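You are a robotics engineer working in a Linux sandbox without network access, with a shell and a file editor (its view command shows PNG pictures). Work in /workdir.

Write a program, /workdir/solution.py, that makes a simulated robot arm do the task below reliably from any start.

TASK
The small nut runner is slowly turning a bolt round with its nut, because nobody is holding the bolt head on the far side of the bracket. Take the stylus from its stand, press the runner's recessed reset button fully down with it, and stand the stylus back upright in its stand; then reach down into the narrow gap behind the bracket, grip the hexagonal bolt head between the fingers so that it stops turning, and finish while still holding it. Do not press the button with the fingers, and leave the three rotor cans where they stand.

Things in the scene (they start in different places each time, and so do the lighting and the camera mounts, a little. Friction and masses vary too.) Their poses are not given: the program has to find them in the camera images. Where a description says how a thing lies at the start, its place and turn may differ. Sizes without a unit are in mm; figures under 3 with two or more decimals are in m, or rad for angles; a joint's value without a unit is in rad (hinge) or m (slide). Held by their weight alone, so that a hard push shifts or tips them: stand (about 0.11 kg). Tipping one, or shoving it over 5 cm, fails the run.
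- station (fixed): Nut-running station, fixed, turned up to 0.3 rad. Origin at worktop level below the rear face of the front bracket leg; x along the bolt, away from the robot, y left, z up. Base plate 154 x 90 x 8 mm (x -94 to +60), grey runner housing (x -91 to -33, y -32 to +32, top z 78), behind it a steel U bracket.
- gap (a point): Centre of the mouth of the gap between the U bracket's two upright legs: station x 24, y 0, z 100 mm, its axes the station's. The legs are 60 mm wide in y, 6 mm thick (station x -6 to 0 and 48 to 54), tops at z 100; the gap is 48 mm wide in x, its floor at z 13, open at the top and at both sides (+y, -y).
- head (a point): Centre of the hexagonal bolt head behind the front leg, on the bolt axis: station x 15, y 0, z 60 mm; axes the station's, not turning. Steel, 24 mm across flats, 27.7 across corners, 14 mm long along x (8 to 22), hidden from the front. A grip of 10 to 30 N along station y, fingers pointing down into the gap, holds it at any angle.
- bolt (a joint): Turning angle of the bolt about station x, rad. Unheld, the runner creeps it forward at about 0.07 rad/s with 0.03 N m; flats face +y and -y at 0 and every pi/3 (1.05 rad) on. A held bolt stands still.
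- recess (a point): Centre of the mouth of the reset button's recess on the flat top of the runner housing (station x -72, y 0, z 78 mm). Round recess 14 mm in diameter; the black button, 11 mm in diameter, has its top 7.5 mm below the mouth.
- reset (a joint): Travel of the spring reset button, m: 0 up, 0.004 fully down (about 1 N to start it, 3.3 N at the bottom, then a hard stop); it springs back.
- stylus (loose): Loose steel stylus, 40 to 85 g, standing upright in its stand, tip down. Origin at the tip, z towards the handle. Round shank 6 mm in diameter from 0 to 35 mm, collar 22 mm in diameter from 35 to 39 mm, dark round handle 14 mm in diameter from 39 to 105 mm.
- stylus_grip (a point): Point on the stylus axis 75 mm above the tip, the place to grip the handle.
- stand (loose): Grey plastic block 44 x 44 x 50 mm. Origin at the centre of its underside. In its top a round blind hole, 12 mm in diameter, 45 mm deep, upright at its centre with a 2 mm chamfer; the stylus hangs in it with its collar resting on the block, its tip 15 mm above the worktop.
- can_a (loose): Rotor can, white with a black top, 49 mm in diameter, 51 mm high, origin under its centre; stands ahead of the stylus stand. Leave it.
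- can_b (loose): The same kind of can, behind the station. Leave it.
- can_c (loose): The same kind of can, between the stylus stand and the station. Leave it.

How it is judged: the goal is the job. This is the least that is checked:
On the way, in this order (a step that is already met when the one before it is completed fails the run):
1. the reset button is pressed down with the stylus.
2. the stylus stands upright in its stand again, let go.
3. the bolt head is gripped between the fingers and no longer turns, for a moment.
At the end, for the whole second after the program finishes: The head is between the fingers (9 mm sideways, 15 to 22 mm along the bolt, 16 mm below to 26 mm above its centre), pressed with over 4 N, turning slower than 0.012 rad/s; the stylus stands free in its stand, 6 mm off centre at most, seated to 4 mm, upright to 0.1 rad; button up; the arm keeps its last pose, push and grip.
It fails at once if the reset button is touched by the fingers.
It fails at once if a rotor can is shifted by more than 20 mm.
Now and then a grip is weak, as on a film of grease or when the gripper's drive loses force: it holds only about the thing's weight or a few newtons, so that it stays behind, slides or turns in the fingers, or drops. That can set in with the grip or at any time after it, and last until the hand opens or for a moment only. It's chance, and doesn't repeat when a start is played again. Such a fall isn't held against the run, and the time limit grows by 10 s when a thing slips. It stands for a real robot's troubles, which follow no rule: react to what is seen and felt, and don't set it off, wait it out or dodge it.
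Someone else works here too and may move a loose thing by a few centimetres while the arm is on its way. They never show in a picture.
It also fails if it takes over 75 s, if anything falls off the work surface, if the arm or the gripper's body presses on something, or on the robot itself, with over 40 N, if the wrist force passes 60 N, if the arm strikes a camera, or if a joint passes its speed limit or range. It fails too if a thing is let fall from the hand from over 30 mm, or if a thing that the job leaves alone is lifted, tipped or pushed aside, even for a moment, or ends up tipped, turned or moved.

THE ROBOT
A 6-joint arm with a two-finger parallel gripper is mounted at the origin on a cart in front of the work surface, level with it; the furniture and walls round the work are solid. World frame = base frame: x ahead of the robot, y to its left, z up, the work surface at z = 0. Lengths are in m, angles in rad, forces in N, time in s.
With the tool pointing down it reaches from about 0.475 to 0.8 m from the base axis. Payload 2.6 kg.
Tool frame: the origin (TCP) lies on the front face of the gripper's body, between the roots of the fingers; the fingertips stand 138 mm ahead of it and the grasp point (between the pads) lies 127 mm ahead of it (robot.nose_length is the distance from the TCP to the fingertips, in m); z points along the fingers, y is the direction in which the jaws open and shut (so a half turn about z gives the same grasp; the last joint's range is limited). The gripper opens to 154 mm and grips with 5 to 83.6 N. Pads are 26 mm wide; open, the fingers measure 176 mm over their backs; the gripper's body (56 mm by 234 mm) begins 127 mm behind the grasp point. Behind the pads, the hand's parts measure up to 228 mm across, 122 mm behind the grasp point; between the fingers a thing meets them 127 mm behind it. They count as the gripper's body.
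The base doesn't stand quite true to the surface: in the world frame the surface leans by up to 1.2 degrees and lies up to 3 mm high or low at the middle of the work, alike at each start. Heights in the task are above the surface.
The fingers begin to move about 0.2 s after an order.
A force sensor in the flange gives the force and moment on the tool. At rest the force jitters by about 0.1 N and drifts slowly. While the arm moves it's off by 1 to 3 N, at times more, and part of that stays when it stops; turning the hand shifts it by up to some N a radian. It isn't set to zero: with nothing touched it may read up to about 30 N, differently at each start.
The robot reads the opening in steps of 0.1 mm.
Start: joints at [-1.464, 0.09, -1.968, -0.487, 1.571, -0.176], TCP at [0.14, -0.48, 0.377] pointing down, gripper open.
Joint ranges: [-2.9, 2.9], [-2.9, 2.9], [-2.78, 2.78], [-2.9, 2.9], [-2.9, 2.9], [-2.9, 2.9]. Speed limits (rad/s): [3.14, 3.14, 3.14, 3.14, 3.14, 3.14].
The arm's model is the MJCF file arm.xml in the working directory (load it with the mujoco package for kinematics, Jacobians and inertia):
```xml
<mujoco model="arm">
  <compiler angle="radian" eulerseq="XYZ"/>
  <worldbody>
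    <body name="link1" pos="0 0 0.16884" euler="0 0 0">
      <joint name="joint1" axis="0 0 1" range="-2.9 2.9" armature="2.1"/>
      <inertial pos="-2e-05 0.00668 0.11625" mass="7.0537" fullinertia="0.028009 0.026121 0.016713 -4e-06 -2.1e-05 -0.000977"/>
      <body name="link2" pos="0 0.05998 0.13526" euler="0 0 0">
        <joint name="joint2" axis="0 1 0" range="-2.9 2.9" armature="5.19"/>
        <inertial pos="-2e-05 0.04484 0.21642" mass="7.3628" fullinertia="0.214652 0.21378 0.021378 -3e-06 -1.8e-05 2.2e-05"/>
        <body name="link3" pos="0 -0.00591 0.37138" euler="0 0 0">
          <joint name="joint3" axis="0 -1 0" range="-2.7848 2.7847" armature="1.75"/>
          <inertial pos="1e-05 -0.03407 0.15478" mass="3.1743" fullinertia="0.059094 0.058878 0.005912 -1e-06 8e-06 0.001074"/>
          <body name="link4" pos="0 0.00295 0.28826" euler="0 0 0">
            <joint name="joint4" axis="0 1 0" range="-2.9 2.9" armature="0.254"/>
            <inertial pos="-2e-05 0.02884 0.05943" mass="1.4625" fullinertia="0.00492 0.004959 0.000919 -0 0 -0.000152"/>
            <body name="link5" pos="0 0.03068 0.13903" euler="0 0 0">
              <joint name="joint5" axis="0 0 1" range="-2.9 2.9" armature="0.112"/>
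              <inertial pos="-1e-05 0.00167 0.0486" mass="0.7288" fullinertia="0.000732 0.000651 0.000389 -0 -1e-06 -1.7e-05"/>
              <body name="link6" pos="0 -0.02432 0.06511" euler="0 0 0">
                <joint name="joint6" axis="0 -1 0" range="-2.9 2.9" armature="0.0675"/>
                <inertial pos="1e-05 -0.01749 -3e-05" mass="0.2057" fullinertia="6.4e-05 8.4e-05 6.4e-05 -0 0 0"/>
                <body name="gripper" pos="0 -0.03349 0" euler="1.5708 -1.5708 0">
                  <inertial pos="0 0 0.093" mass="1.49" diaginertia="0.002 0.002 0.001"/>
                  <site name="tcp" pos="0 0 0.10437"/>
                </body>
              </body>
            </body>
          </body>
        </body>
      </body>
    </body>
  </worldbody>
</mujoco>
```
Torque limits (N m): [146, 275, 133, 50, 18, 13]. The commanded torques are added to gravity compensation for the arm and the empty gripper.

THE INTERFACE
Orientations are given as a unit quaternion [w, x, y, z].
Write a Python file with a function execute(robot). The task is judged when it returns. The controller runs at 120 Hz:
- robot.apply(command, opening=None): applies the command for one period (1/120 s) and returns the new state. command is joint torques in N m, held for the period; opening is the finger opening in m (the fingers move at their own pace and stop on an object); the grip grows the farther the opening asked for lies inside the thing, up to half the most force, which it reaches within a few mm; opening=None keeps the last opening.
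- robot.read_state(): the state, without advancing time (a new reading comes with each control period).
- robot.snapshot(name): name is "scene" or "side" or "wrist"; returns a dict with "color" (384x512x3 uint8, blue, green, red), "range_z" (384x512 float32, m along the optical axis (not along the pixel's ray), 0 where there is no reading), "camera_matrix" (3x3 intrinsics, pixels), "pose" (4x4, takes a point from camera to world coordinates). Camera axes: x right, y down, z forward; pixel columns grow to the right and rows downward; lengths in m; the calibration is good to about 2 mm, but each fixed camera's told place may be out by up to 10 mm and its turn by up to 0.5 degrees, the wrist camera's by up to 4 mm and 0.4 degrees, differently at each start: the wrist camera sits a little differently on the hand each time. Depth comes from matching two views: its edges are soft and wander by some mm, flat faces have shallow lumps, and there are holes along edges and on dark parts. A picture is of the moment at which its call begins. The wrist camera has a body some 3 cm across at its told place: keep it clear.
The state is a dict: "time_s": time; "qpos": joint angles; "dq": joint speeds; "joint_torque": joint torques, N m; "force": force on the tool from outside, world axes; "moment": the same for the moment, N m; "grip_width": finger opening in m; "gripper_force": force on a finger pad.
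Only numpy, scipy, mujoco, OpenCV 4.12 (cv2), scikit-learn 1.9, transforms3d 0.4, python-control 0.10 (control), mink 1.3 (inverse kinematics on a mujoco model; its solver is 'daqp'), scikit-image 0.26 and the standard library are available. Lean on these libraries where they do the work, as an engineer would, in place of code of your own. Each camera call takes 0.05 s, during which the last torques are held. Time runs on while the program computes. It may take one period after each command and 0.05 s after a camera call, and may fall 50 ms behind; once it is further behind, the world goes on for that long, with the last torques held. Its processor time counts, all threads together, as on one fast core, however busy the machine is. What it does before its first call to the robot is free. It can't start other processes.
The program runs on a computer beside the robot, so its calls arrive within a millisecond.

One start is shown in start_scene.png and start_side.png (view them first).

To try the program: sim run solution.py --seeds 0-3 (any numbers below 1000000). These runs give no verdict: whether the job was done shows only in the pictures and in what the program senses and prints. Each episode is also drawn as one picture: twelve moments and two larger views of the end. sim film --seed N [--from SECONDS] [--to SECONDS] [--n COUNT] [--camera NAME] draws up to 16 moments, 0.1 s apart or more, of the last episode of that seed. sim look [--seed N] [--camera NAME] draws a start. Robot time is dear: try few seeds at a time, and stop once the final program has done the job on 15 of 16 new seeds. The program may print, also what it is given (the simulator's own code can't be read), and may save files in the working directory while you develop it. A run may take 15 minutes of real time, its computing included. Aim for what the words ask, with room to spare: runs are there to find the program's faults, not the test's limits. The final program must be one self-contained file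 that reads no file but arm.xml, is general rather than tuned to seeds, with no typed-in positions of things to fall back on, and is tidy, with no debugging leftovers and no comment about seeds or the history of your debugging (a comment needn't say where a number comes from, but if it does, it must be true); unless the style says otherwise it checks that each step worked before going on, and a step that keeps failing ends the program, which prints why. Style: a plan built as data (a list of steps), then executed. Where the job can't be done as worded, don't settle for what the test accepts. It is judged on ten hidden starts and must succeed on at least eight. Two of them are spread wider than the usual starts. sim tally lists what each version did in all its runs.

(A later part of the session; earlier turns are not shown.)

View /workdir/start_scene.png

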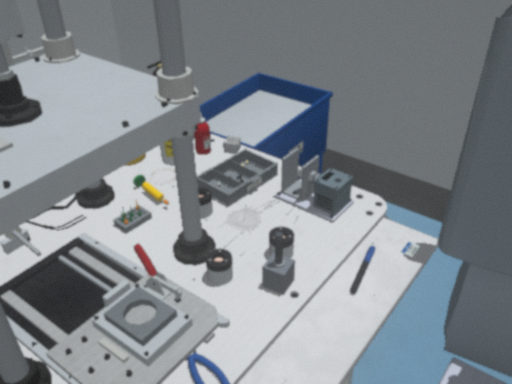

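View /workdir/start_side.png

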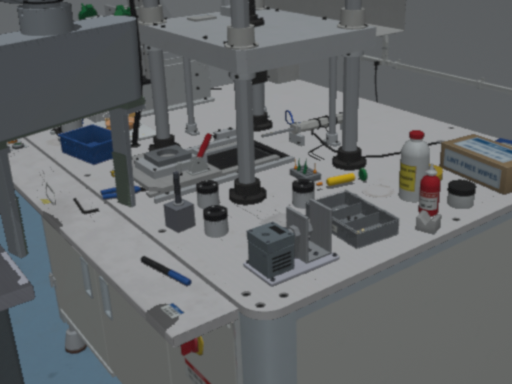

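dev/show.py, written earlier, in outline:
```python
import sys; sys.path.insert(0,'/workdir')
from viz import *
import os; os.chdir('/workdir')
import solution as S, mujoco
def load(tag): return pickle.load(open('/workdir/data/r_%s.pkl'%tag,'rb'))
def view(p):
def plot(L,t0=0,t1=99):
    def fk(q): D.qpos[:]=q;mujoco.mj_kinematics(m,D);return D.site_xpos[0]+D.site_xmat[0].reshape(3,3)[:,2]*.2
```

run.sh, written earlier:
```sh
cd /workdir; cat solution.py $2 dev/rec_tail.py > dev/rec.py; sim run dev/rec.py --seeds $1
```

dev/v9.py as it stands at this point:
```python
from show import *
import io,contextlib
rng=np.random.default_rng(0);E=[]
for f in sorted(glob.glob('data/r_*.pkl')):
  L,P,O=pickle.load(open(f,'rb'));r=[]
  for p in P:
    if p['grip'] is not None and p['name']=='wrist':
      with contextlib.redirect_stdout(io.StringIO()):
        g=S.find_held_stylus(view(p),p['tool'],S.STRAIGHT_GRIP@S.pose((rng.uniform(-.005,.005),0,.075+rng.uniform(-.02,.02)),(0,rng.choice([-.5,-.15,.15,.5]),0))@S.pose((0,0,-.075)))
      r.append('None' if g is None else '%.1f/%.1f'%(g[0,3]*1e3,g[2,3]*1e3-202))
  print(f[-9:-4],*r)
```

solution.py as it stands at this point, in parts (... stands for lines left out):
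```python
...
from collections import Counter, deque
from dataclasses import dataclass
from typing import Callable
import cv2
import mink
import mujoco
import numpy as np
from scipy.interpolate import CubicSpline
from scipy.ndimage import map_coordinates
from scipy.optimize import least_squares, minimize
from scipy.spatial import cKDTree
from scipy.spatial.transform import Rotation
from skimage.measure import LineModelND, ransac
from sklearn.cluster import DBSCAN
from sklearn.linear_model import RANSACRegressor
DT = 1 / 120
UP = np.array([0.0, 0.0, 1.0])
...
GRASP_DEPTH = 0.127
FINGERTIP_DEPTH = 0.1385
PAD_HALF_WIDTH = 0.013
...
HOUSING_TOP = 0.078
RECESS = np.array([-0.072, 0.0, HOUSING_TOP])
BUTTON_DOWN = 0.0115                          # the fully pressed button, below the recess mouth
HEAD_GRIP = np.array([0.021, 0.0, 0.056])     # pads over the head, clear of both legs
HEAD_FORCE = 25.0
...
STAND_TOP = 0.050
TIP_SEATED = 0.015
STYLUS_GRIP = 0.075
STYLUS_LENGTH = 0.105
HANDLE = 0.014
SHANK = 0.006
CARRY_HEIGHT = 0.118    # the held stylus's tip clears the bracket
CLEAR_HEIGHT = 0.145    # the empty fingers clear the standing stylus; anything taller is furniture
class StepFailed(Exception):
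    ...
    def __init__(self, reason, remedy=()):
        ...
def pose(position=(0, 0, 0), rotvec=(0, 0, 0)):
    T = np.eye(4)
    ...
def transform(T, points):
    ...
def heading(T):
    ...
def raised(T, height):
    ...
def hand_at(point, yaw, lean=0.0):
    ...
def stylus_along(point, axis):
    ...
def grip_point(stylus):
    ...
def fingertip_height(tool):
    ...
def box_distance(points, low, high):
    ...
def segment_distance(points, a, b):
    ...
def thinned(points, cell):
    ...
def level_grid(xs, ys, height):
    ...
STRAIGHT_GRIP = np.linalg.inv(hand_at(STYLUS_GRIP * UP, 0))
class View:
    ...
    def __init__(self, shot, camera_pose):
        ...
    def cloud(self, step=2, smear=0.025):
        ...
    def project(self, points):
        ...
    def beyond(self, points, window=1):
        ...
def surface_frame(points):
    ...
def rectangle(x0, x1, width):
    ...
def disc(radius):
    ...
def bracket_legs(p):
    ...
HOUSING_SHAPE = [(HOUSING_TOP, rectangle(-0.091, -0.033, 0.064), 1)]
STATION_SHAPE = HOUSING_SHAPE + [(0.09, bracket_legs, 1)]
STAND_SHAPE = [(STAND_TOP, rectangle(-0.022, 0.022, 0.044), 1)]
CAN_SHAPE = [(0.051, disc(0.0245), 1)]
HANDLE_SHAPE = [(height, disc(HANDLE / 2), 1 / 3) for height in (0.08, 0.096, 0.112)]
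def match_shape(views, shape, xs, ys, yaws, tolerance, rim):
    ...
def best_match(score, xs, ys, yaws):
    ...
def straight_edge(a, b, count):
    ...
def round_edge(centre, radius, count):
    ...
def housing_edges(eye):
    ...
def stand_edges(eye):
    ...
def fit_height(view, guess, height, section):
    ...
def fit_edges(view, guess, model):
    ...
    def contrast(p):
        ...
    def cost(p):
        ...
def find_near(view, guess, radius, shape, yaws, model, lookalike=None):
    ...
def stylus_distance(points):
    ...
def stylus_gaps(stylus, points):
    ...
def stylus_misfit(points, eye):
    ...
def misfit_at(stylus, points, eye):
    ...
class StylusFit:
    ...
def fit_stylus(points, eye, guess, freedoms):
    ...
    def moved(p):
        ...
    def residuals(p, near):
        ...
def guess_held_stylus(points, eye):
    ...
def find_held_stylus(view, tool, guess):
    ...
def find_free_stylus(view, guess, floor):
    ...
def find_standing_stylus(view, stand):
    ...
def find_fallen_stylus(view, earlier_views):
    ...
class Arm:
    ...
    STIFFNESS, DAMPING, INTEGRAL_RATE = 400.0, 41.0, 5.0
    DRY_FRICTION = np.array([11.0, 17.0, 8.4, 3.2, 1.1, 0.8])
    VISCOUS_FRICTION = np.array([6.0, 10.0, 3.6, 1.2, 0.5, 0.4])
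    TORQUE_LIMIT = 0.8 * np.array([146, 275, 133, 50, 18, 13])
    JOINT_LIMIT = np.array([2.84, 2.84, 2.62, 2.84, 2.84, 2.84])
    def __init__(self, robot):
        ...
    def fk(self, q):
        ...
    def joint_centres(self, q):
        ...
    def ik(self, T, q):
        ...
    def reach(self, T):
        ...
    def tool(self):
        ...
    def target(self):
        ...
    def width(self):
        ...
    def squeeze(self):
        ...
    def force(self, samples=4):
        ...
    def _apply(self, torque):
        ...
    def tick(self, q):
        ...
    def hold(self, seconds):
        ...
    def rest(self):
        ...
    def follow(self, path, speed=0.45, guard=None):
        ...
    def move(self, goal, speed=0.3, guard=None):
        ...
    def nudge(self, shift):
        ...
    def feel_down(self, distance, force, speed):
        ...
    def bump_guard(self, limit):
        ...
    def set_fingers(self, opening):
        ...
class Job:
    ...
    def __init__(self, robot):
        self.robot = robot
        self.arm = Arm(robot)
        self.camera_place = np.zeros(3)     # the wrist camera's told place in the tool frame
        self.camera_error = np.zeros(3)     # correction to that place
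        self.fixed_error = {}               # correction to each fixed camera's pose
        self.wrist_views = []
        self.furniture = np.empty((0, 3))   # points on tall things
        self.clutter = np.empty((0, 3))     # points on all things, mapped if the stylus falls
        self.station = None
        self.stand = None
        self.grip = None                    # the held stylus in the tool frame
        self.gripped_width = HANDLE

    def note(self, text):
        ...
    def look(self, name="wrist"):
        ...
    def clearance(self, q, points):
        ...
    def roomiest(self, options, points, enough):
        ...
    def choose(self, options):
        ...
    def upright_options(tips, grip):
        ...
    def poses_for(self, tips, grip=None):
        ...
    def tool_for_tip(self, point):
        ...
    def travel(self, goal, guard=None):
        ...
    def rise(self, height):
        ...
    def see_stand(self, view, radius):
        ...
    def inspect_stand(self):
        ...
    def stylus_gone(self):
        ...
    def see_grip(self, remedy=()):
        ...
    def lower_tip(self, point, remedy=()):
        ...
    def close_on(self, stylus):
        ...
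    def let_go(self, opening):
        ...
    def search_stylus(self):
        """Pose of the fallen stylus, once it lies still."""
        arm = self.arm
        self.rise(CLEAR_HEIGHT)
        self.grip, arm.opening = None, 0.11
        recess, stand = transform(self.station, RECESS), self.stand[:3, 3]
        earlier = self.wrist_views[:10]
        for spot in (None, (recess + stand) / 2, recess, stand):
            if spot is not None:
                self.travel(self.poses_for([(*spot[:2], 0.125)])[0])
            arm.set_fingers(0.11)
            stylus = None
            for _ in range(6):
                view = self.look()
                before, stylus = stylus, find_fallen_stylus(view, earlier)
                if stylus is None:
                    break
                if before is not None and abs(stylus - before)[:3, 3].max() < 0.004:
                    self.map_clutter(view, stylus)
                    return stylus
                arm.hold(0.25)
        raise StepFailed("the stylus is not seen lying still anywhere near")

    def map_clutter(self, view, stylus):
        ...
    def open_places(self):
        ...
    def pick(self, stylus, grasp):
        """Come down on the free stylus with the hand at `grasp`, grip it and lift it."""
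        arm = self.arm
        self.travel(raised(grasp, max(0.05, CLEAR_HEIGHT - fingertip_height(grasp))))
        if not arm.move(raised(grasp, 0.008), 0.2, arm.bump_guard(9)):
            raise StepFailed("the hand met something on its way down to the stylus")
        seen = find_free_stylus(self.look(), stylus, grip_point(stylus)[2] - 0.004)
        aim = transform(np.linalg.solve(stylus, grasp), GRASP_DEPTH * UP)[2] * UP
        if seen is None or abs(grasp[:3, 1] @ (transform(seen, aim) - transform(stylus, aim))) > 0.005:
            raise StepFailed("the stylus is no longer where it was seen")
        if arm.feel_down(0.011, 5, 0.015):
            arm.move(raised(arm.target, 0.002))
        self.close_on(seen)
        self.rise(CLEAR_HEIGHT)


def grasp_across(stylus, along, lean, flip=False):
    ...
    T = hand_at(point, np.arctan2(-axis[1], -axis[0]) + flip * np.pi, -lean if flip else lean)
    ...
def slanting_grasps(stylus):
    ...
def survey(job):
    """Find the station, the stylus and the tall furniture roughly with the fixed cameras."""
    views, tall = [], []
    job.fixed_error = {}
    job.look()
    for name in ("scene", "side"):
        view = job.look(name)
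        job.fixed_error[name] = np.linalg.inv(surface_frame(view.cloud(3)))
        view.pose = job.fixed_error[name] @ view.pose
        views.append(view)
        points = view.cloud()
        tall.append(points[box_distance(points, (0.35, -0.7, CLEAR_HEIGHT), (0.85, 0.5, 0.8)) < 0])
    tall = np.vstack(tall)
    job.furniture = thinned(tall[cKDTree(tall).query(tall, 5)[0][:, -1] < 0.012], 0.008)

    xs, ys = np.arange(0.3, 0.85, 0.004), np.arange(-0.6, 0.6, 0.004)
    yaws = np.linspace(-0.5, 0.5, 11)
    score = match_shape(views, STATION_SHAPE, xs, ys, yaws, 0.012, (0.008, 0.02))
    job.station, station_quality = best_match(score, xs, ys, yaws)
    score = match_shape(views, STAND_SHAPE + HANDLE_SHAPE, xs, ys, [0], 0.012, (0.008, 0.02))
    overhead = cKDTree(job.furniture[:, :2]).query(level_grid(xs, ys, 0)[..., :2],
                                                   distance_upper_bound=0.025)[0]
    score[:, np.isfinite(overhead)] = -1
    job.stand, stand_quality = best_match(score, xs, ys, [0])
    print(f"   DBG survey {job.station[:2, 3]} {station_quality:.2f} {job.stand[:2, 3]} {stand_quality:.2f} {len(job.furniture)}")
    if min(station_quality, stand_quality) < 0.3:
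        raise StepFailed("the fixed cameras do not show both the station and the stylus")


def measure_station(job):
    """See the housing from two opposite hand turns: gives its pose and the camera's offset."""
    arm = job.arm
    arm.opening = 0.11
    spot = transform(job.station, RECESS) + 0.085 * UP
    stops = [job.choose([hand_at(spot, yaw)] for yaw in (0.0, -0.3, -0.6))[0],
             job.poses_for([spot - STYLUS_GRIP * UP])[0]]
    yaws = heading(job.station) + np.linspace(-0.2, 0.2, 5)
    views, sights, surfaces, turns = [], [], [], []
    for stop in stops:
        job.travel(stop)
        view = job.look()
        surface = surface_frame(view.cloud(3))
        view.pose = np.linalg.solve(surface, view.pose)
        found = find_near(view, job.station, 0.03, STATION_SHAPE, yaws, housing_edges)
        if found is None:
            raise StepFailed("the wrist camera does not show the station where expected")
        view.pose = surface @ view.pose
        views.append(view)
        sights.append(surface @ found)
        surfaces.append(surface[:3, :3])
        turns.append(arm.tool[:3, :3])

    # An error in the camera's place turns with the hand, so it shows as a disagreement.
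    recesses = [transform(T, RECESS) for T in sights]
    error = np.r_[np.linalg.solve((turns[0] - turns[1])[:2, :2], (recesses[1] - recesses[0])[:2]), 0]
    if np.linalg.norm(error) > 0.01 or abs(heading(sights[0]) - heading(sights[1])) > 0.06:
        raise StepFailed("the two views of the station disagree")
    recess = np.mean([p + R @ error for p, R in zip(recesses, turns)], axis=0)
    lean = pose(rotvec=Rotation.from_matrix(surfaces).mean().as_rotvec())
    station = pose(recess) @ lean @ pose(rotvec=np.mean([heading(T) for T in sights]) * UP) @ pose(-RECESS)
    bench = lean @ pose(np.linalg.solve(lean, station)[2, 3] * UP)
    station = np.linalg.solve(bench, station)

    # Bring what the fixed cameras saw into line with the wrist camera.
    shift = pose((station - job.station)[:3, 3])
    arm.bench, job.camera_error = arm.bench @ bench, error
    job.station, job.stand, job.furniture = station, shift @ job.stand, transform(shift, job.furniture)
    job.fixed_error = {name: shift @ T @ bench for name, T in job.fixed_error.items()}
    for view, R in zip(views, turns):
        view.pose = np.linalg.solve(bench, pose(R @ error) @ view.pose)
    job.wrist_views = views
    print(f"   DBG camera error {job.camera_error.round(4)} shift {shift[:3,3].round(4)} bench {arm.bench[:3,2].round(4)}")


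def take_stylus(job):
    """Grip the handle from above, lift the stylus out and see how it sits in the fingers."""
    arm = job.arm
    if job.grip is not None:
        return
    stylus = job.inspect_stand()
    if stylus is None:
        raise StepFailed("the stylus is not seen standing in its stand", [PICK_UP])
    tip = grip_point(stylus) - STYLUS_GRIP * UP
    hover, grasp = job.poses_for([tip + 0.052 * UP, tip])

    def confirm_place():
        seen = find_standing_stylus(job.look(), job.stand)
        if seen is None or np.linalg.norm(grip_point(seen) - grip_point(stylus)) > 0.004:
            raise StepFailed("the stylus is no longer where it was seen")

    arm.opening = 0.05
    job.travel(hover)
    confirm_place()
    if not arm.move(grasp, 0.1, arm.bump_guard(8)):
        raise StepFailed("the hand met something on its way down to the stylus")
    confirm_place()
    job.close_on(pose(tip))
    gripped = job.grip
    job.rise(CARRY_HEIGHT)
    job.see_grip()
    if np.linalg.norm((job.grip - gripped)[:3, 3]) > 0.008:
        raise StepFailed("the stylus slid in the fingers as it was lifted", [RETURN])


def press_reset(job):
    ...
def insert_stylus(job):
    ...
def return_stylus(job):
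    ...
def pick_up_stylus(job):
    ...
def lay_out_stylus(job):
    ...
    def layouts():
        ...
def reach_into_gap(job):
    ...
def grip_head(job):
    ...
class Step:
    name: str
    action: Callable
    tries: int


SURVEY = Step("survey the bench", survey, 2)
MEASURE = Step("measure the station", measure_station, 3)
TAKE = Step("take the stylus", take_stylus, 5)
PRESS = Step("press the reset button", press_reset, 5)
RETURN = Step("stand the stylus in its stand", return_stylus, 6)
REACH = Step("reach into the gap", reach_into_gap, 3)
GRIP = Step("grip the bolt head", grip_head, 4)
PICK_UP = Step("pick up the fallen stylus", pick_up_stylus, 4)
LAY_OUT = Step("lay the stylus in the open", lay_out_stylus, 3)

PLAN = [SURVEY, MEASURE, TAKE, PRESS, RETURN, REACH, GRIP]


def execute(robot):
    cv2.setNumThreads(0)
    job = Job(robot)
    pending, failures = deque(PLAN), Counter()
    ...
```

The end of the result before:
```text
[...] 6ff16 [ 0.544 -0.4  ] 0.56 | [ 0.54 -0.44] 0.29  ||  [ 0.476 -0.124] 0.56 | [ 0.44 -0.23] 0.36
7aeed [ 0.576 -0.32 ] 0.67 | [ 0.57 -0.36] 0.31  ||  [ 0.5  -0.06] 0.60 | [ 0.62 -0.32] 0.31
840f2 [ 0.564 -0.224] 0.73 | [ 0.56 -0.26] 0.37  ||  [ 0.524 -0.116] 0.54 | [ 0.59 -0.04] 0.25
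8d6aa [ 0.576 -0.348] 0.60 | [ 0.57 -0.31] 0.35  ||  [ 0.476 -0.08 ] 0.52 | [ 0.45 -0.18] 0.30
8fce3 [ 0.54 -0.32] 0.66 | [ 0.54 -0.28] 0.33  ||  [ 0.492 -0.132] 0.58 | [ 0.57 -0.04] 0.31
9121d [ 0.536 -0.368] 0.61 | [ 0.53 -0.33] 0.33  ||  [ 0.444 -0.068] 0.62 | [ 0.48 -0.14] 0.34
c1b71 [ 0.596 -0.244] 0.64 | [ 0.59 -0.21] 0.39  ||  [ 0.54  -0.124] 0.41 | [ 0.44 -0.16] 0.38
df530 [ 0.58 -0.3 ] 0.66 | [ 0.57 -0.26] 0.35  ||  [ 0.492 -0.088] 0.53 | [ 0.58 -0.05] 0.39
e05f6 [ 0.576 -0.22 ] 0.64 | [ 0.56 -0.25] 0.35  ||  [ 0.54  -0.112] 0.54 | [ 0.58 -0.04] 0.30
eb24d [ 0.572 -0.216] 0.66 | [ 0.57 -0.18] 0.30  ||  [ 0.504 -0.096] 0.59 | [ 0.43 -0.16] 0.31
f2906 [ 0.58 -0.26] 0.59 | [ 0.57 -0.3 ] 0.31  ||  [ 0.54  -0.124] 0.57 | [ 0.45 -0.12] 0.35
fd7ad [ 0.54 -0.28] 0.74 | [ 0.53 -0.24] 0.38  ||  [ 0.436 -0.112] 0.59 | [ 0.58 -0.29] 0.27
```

```bash
cd /workdir; cp solution.py dev/with_dbg.py; cat > dev/edit9.py <<'E'
s=open('solution.py').read()
def between(a,b,new):
    global s
    i=s.index(a);j=s.index(b,i) if b else len(s);s=s[:i]+new+s[j:]
def rep(a,b):
    global s
    assert a in s,a
    s=s.replace(a,b)
s=''.join(l for l in s.splitlines(True) if 'DBG' not in l)
between("    xs, ys = np.arange(0.3, 0.85, 0.004)","def measure_station",'''    xs, ys = np.arange(0.3, 0.85, 0.004), np.arange(-0.6, 0.6, 0.004)
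    grid = level_grid(xs, ys, 0)
    yaws = np.linspace(-0.5, 0.5, 11)
    score = match_shape(views, STATION_SHAPE, xs, ys, yaws, 0.012, (0.008, 0.02))
    job.station, quality = best_match(score, xs, ys, yaws)
    if quality < 0.3:
        raise StepFailed("the fixed cameras do not show the station")

    yaws = np.arange(3) * np.pi / 6
    score = match_shape(views, STAND_SHAPE + HANDLE_SHAPE, xs, ys, yaws, 0.012, (0.008, 0.02))
    overhead = cKDTree(job.furniture[:, :2]).query(grid[..., :2], distance_upper_bound=0.02)[0]
    score[:, np.isfinite(overhead)] = -1
    job.stand_guesses = []
    for _ in range(FIND.tries):
        job.stand_guesses.append(best_match(score, xs, ys, yaws)[0])
        score[:, np.linalg.norm(grid - job.stand_guesses[-1][:3, 3], axis=-1) < 0.04] = -1


''')
rep('''    job.station, job.stand, job.furniture = station, shift @ job.stand, transform(shift, job.furniture)
''','''    job.station, job.furniture = station, transform(shift, job.furniture)
    job.stand_guesses = [shift @ T for T in job.stand_guesses]
''')
rep('''        self.stand = None
''','''        self.stand_guesses = []             # from the fixed cameras, the likeliest first
        self.stand = None
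''')
rep('''def take_stylus(job):''','''def find_stand(job):
    """Confirm with the wrist camera the likeliest place of the stand not yet tried."""
    job.stand = job.stand_guesses.pop(0)
    if job.inspect_stand() is None:
        raise StepFailed("there is no stand with a stylus at this place")


def take_stylus(job):''')
rep('''TAKE = Step(''','''FIND = Step("find the stylus", find_stand, 3)
TAKE = Step(''');rep("MEASURE, TAKE","MEASURE, FIND, TAKE")
rep('''                before, stylus = stylus, find_fallen_stylus(view, earlier)
''','''                before, stylus = stylus, find_standing_stylus(view, self.stand)
                if stylus is None:
                    stylus = find_fallen_stylus(view, earlier)
''')
rep('''        seen = find_free_stylus(self.look(), stylus, grip_point(stylus)[2] - 0.004)
''','''        handle_ends = transform(stylus, np.outer((0.039, STYLUS_LENGTH), UP))
        seen = find_free_stylus(self.look(), stylus, handle_ends[:, 2].min() - 0.002)
''')
rep("Pose of the fallen stylus, once it lies still.","Pose of the fallen stylus, once it has come to rest.")
open('solution.py','w').write(s)
E
python dev/edit9.py
cat > dev/misc_t.py <<'E'

# test harness: wrong beliefs about the stand (as if moved), early drop, weak grip on the bolt
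_apply0=Arm._apply;_st=dict(at=None,bolt=None,seen=set());_acts={}
def _wrap(step,fn):
    act=step.action
    def run(job):
        if step.name not in _st['seen']: _st['seen'].add(step.name);fn(job)
        act(job)
    object.__setattr__(step,'action',run)
def _shift(job):
    a=job.station[0,3]*1e4+job.arm.state['time_s'];job.stand=pose((.04*np.cos(a),.04*np.sin(a),0))@job.stand;print('HARNESS stand belief shifted')
def _early(job): _st['at']=job.arm.state['time_s'];job.arm.hold(.6);print('HARNESS early drop')
def _bolt(job): _st['bolt']=job.arm.state['time_s']+4.2;print('HARNESS bolt weak')
def _wrong(job): job.stand_guesses[:2]=job.stand_guesses[1::-1];print('HARNESS wrong guess first')
_wrap(FIND,_wrong);_wrap(TAKE,_shift);_wrap(RETURN,_shift);_wrap(PRESS,_early);_wrap(GRIP,_bolt)
def _ap(self,tau):
    keep=self.opening;t=self.state['time_s']
    if _st['at'] is not None and 0<t-_st['at']<.25: self.opening=0.0165
    if _st['bolt'] is not None and t>_st['bolt']:
        _st.setdefault('w',self.width+.0004)
        if keep>.03: _st['bolt']=None
        else: self.opening=_st['w']
    _apply0(self,tau);self.opening=keep
Arm._apply=_ap
E
sh dev/run.sh 24,26,32,33 dev/drop_t.py > data/log4.txt; sh dev/run.sh 12,34,35 dev/misc_t.py >> data/log4.txt;  grep -v -e printed -e drawn -e survey -e measure data/log4.txt
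```

```text
seed 24: ran (66.53 s, 1.88 s of it while the program computed)
  peaks (forces smoothed over 0.04 s; joint_speed as a share of its limit): {'wrist_N': 16.12, 'joint_speed': 0.73}
      6.3 s  find the stylus: done
     11.0 s  take the stylus: done
    HARNESS drop 11.478299999999999
     12.4 s  press the reset button: the stylus has slipped out of the fingers
     15.7 s  pick up the fallen stylus: there is no room for a slanting grip on the stylus
     30.6 s  lay the stylus in the open: done
     39.3 s  pick up the fallen stylus: done
     45.4 s  tip 12.0 mm into the recess, stop felt
     45.4 s  press the reset button: done
     51.9 s  tip 35.7 mm into the stand
     55.1 s  stylus 0.9 mm off centre, -0.5 mm above its seat, tilted 0.00 rad
     55.1 s  stand the stylus in its stand: done
     60.0 s  reach into the gap: done
     65.2 s  head held still, 26.6 mm wide, with 23 N
     65.2 s  grip the bolt head: done
    TAG 46e76
seed 26: ran (63.81 s, 1.63 s of it while the program computed)
  peaks (forces smoothed over 0.04 s; joint_speed as a share of its limit): {'wrist_N': 15.97, 'joint_speed': 0.73}
      6.2 s  find the stylus: done
     10.8 s  take the stylus: done
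     15.0 s  tip 11.4 mm into the recess, stop felt
     15.0 s  press the reset button: done
    HARNESS drop 16.395
     17.3 s  stand the stylus in its stand: the stylus has slipped out of the fingers
     18.0 s  stand the stylus in its stand: the stylus is not seen standing in its stand
     19.5 s  pick up the fallen stylus: there is no room for a slanting grip on the stylus
     33.0 s  lay the stylus in the open: done
     41.8 s  pick up the fallen stylus: done
     49.4 s  tip 34.8 mm into the stand
     52.3 s  stylus 1.0 mm off centre, -0.2 mm above its seat, tilted 0.01 rad
     52.3 s  stand the stylus in its stand: done
     57.2 s  reach into the gap: done
     62.5 s  head held still, 26.4 mm wide, with 23 N
     62.5 s  grip the bolt head: done
    TAG 7aeed
seed 32: ran (35.5 s, 0.58 s of it while the program computed)
  peaks (forces smoothed over 0.04 s; joint_speed as a share of its limit): {'wrist_N': 3.29, 'joint_speed': 0.73}
      6.1 s  find the stylus: done
     10.7 s  take the stylus: done
    HARNESS drop 11.3683
     12.2 s  press the reset button: the stylus has slipped out of the fingers
     18.1 s  pick up the fallen stylus: the stylus is not seen lying still anywhere near
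     23.4 s  pick up the fallen stylus: the stylus is not seen lying still anywhere near
     28.8 s  pick up the fallen stylus: the stylus is not seen lying still anywhere near
     34.1 s  pick up the fallen stylus: the stylus is not seen lying still anywhere near
     34.1 s  giving up: could not pick up the fallen stylus in 4 tries
    TAG 6ff18
seed 33: ran (28.57 s, 0.39 s of it while the program computed)
  peaks (forces smoothed over 0.04 s; joint_speed as a share of its limit): {'wrist_N': 15.85, 'joint_speed': 0.73}
      6.1 s  find the stylus: done
     10.6 s  take the stylus: done
     14.6 s  tip 12.0 mm into the recess, stop felt
     14.6 s  press the reset button: done
    HARNESS drop 16.2133
     16.7 s  stand the stylus in its stand: the stylus has slipped out of the fingers
     17.5 s  stylus 2.9 mm off centre, -0.2 mm above its seat, tilted 0.02 rad
     17.5 s  stand the stylus in its stand: done
     22.0 s  reach into the gap: done
     27.3 s  head held still, 26.6 mm wide, with 23 N
     27.3 s  grip the bolt head: done
    TAG 1cfa7
4 run
seed 12: ran (28.12 s, 0.51 s of it while the program computed)
  peaks (forces smoothed over 0.04 s; joint_speed as a share of its limit): {'wrist_N': 36.17, 'joint_speed': 0.73}
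    HARNESS wrong guess first
      7.9 s  find the stylus: there is no stand with a stylus at this place
      8.9 s  find the stylus: done
    HARNESS stand belief shifted
     15.0 s  take the stylus: done
    HARNESS early drop
     15.9 s  press the reset button: the stylus has slipped out of the fingers
     19.3 s  pick up the fallen stylus: the hand met something on its way down to the stylus
     22.2 s  pick up the fallen stylus: the hand met something on its way down to the stylus
     24.1 s  pick up the fallen stylus: there is no room for a slanting grip on the stylus
     25.0 s  lay the stylus in the open: there is no room for the fingers round the stylus
     25.8 s  lay the stylus in the open: there is no room for the fingers round the stylus
     26.7 s  lay the stylus in the open: there is no room for the fingers round the stylus
     26.7 s  giving up: could not lay the stylus in the open in 3 tries
    TAG c1b71
seed 34: ran (24.42 s, 1.11 s of it while the program computed)
  peaks (forces smoothed over 0.04 s; joint_speed as a share of its limit): {'wrist_N': 3.36, 'joint_speed': 0.73}
    HARNESS wrong guess first
      8.4 s  find the stylus: there is no stand with a stylus at this place
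      9.7 s  find the stylus: done
    HARNESS stand belief shifted
     14.7 s  take the stylus: done
    HARNESS early drop
     15.7 s  press the reset button: the stylus has slipped out of the fingers
     17.1 s  pick up the fallen stylus: there is no room for a slanting grip on the stylus
     22.7 s  lay the stylus in the open: there is no open place to lay the stylus
     22.7 s  lay the stylus in the open: there is no open place to lay the stylus
     22.7 s  lay the stylus in the open: there is no open place to lay the stylus
     22.7 s  giving up: could not lay the stylus in the open in 3 tries
    TAG 41695
seed 35: ran (19.04 s, 0.42 s of it while the program computed)
  peaks (forces smoothed over 0.04 s; joint_speed as a share of its limit): {'wrist_N': 3.41, 'joint_speed': 0.73}
    HARNESS wrong guess first
      6.4 s  find the stylus: there is no stand with a stylus at this place
      7.5 s  find the stylus: done
    HARNESS stand belief shifted
     12.5 s  take the stylus: done
    HARNESS early drop
     13.6 s  press the reset button: the stylus has slipped out of the fingers
     15.0 s  pick up the fallen stylus: there is no room for a slanting grip on the stylus
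     15.9 s  lay the stylus in the open: there is no room for the fingers round the stylus
     16.8 s  lay the stylus in the open: there is no room for the fingers round the stylus
     17.6 s  lay the stylus in the open: there is no room for the fingers round the stylus
     17.6 s  giving up: could not lay the stylus in the open in 3 tries
    TAG d77e7
3 run
```

```bash
cd /workdir/dev; cat > v16.py <<'E'
from show import *
ims=[]
for tag,w in (('6ff18','search_stylus'),('c1b71','search_stylus'),('41695','search_stylus'),('d77e7','search_stylus')):
    L,P,(F,C)=load(tag);ps=[p for p in P if p['name']=='wrist' and p['where'][0]==w];ims+=[ps[0]['shot']['color'],ps[min(2,len(ps)-1)]['shot']['color'],ps[-1]['shot']['color']]
    old=[view(p) for p in [p for p in P if p['name']=='wrist'][3:11]]
    for p in ps[:1]+ps[-1:]:
        g=S.find_fallen_stylus(view(p),old);g2=S.find_standing_stylus(view(p),p['stand']);print(tag,[None if x is None else (S.grip_point(x).round(3),x[:3,2].round(2)) for x in (g,g2)],p['stand'][:2,3])
cv2.imwrite('pics/b.png',tile(ims,3))
E
python v16.py; python show.py c1b71 15 25 >/dev/null; python v16.py >/dev/null; ls ../pics/*_32.png
```

View /workdir/pics/b.png

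View /workdir/pics/a.png

```text
6ff18 [None, None] [ 0.46565795 -0.12117464]
6ff18 [None, None] [ 0.46565795 -0.12117464]
c1b71 [None, (array([ 0.541, -0.125,  0.089]), array([0.  , 0.02, 1.  ]))] [ 0.54119863 -0.12511592]
c1b71 [None, (array([ 0.541, -0.125,  0.09 ]), array([0., 0., 1.]))] [ 0.54119863 -0.12511592]
41695 [None, (array([ 0.483, -0.134,  0.09 ]), array([-0.  , -0.03,  1.  ]))] [ 0.48376297 -0.13282867]
41695 [None, (array([ 0.484, -0.133,  0.09 ]), array([0.02, 0.01, 1.  ]))] [ 0.48376297 -0.13282867]
d77e7 [None, (array([ 0.461, -0.018,  0.09 ]), array([0., 0., 1.]))] [ 0.46297503 -0.01759675]
d77e7 [None, (array([ 0.461, -0.018,  0.089]), array([0.01, 0.  , 1.  ]))] [ 0.46297503 -0.01759675]
../pics/film_57_32.png
```

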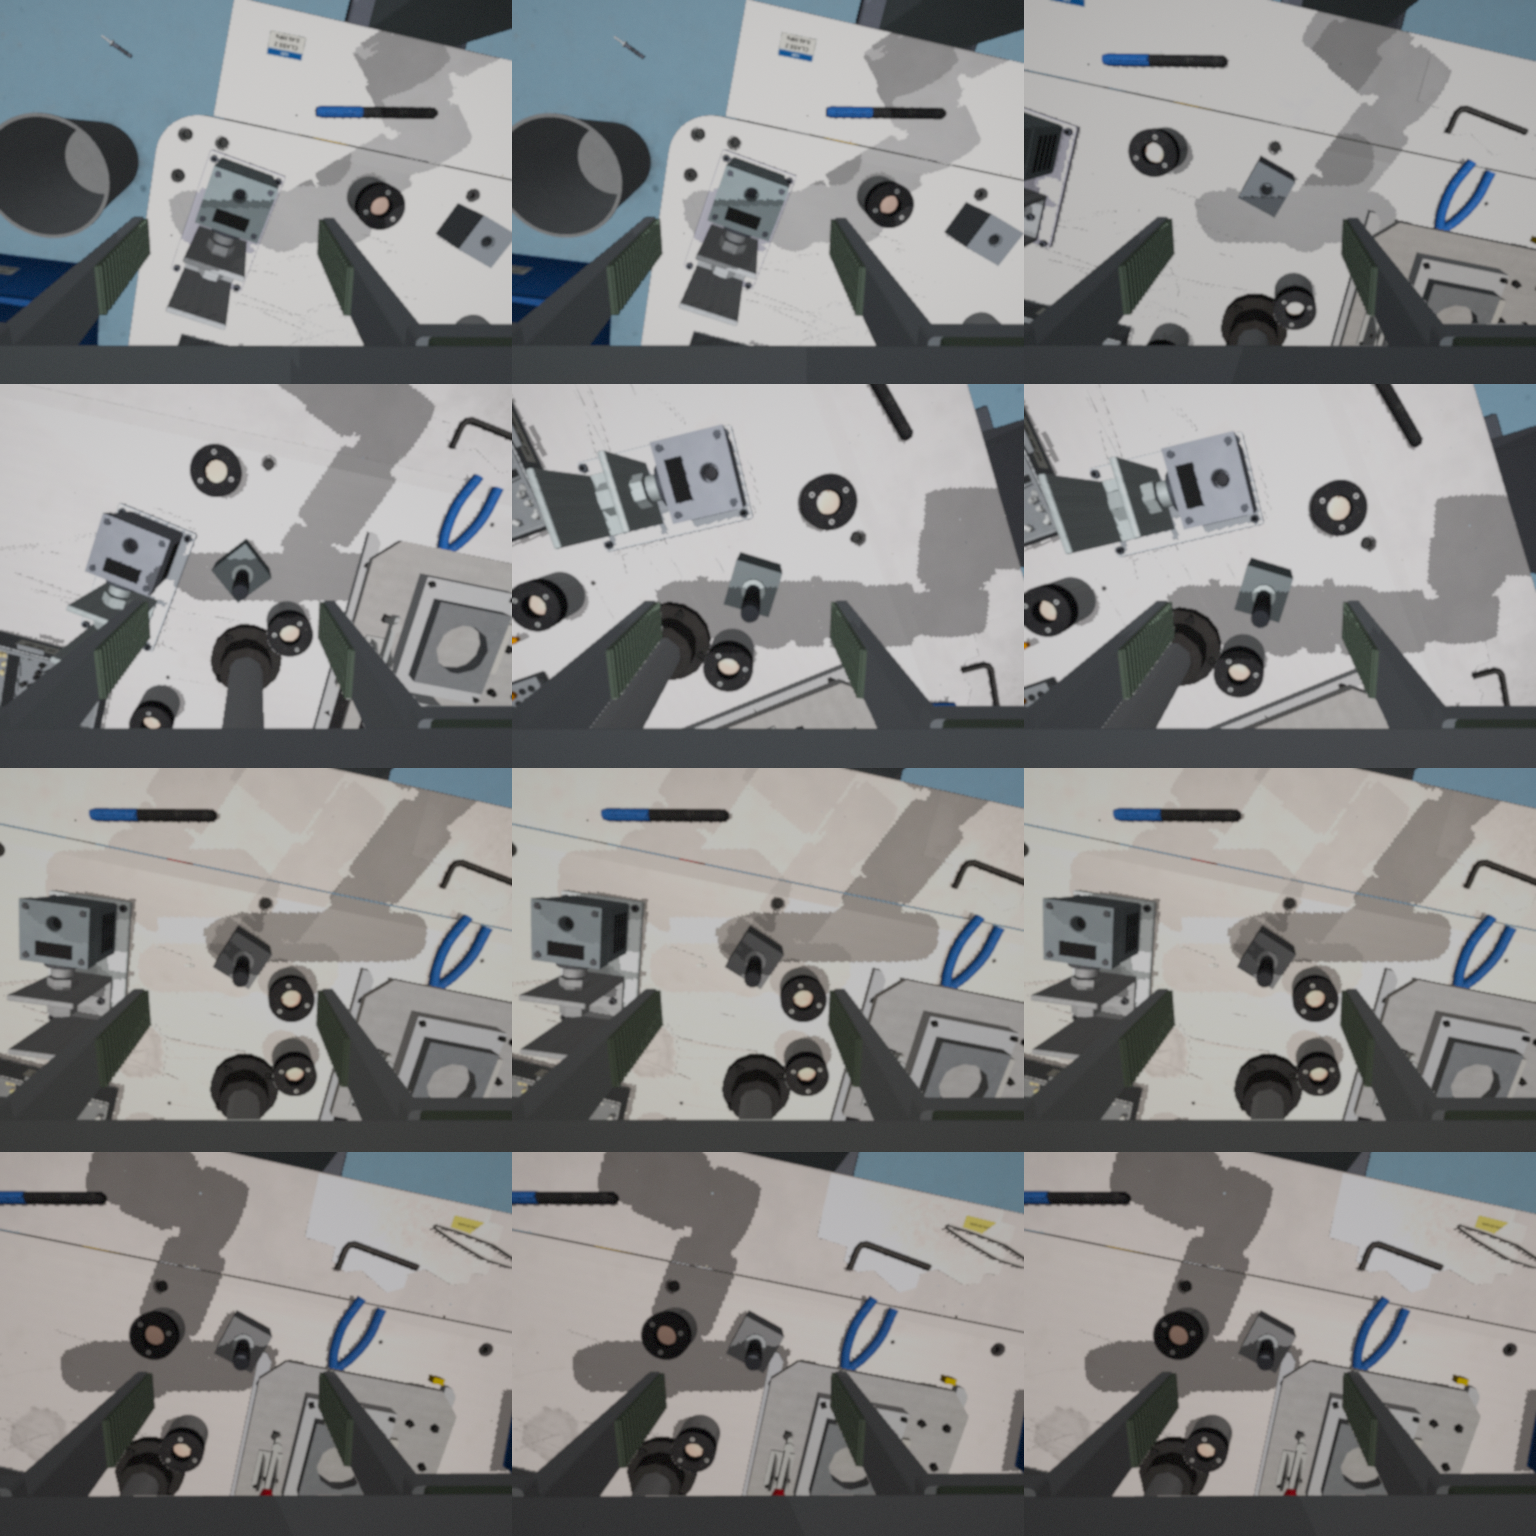

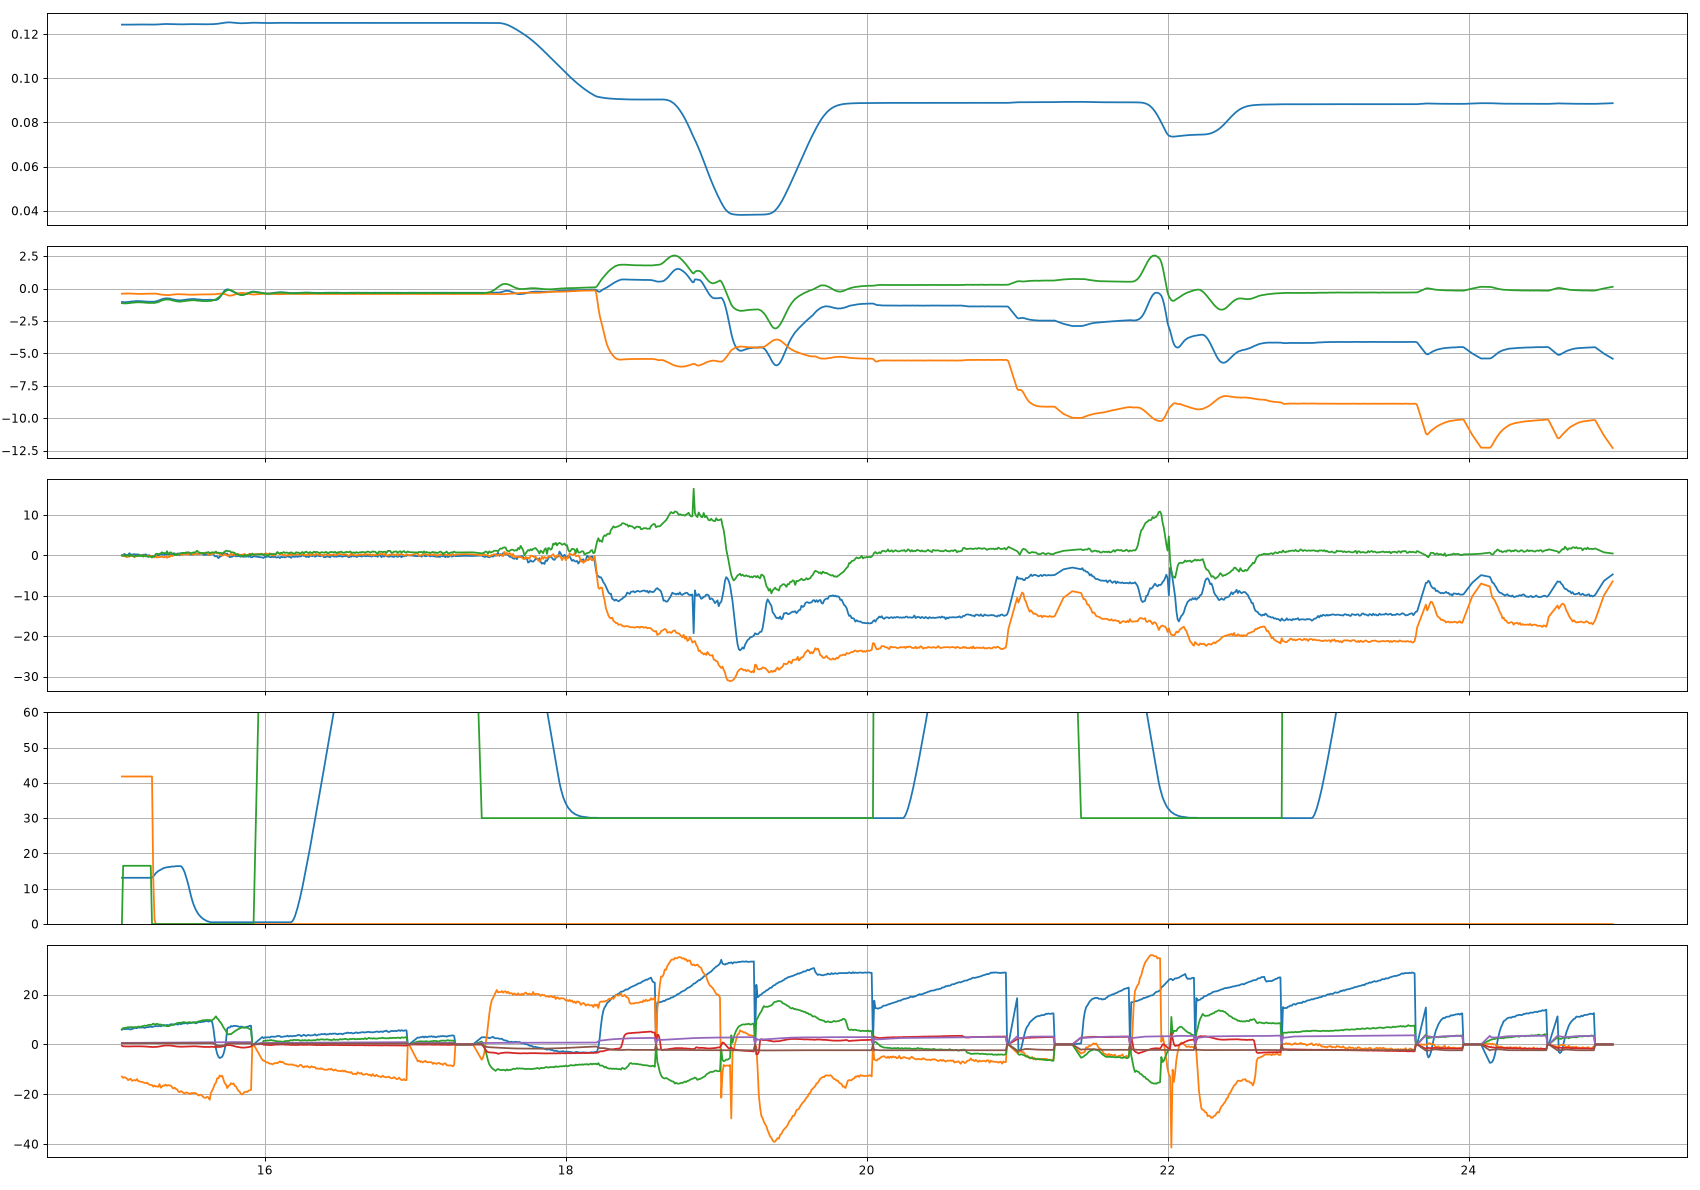

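```bash
cd /workdir/dev; cat > v17.py <<'E'
from show import *
fig,ax=plt.subplots(2,3,figsize=(24,15))
for f in sorted(glob.glob('data/r_*.pkl')):
    L,P,O=pickle.load(open(f,'rb'));last=P[-1];st=last['station']
    for p in P[3:]:
        if p['name']=='wrist' and p['stand'] is not None and p['cam'].any():
            X=view(p).cloud(3);X=X[(X[:,2]>.1)&(X[:,2]<.5)&(X[:,0]>.615)&(X[:,0]<.7)&(X[:,1]>-.135)&(X[:,1]<-.06)]
            for a in ax[:,2]:a.scatter(X[:,0],X[:,1],s=1,c='k')
    for k,p in enumerate(P[1:3]):
        v=view({**p,'fixed':last['fixed'],'bench':last['bench']});X=v.cloud();X=X[(X[:,2]>.145)&(X[:,0]>.6)&(X[:,0]<.72)&(abs(X[:,1]+.1)<.06)&(X[:,2]<.5)]
        sp=np.arange(-.13,.13,.002);xs,ys=st[0,3]+sp,st[1,3]+sp;yw=[S.heading(st)]
        sc=S.match_shape([v],S.STATION_SHAPE,xs,ys,yw,.008,(.002,.014));sc[:,np.hypot(*np.meshgrid(sp,sp))>.022]=-1;T,q=S.best_match(sc,xs,ys,yw);d=(st-T)[:3,3]
        c=X[X[:,2]<.27];ax[0,k].scatter(X[:,0],X[:,1],s=1);ax[1,k].scatter(X[:,0]+d[0],X[:,1]+d[1],s=1)
        if f.find('c1b71')>0: ax[0,2].scatter(X[:,0],X[:,1],s=2,c='rb'[k]);ax[1,2].scatter(X[:,0]+d[0],X[:,1]+d[1],s=2,c='rb'[k]);print(d)
        S.__dict__.setdefault('acc',[[],[]])[k].append(np.r_[np.median(c[:,:2],0),np.median(c[:,:2],0)+d[:2]])
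for k in (0,1): A=np.array(S.acc[k]);print(A.mean(0).round(4),A.std(0).round(4),abs(A-A.mean(0)).max(0).round(4))
L,P,(F,C)=load('c1b71')
class R:
    def read_state(s): return P[0]['state']
job=S.Job(R());job.arm.bench=P[-1]['bench'];job.camera_place=np.array([.08,.013,-.084]);job.arm.opening=.03
for t in (18.1,18.2,18.5,19.2,20.5):
    r=L[np.argmin(abs(L[:,0]-t))];T=job.arm.fk(r[7:13]);print(t,job.clearance(r[1:7],F),job.clearance(r[7:13],F),T[:3,3],S.heading(T))
B=S.transform(T,np.array([[.028,.117,0],[-.028,.117,0],[-.028,-.117,0],[.028,-.117,0],[.028,.117,0]]))
for a in ax[:,2]:a.plot(B[:,0],B[:,1],'g')
for a in ax.flat:a.set_xlim(.59,.72);a.set_ylim(-.17,-.05);a.set_aspect('equal');a.grid()
plt.tight_layout();plt.savefig('pics/a.png',dpi=75)
E
python v17.py
```

View /workdir/pics/a.png

```text
[-4.00000000e-03  4.00000000e-03  1.73454398e-18]
[ 4.00000000e-03 -2.00000000e-03  1.73454398e-18]
[ 0.6403 -0.087   0.6408 -0.0901] [0.0026 0.0043 0.0034 0.0021] [0.0065 0.008  0.0156 0.0056]
[ 0.6465 -0.112   0.6454 -0.1088] [0.0066 0.0055 0.0033 0.0031] [0.0177 0.0117 0.0088 0.0096]
18.1 0.027424655328741773 0.027524411575203685 [ 0.5408592  -0.12553168  0.29130415] -2.153063883092196
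18.2 0.018348483944957358 0.018632904038000272 [ 0.54078631 -0.12552341  0.28681739] -2.0322873753991284
18.5 0.01071189096418505 0.01810525021142091 [ 0.5407351  -0.12917766  0.28527787] -1.9878571809152763
19.2 0.010711889125836854 0.01918793550971631 [ 0.5380001  -0.12899244  0.23296537] -1.995069383511367
20.5 0.010711886854847124 0.01806917066521328 [ 0.54001796 -0.12874797  0.28373506] -1.9913020194098225
```

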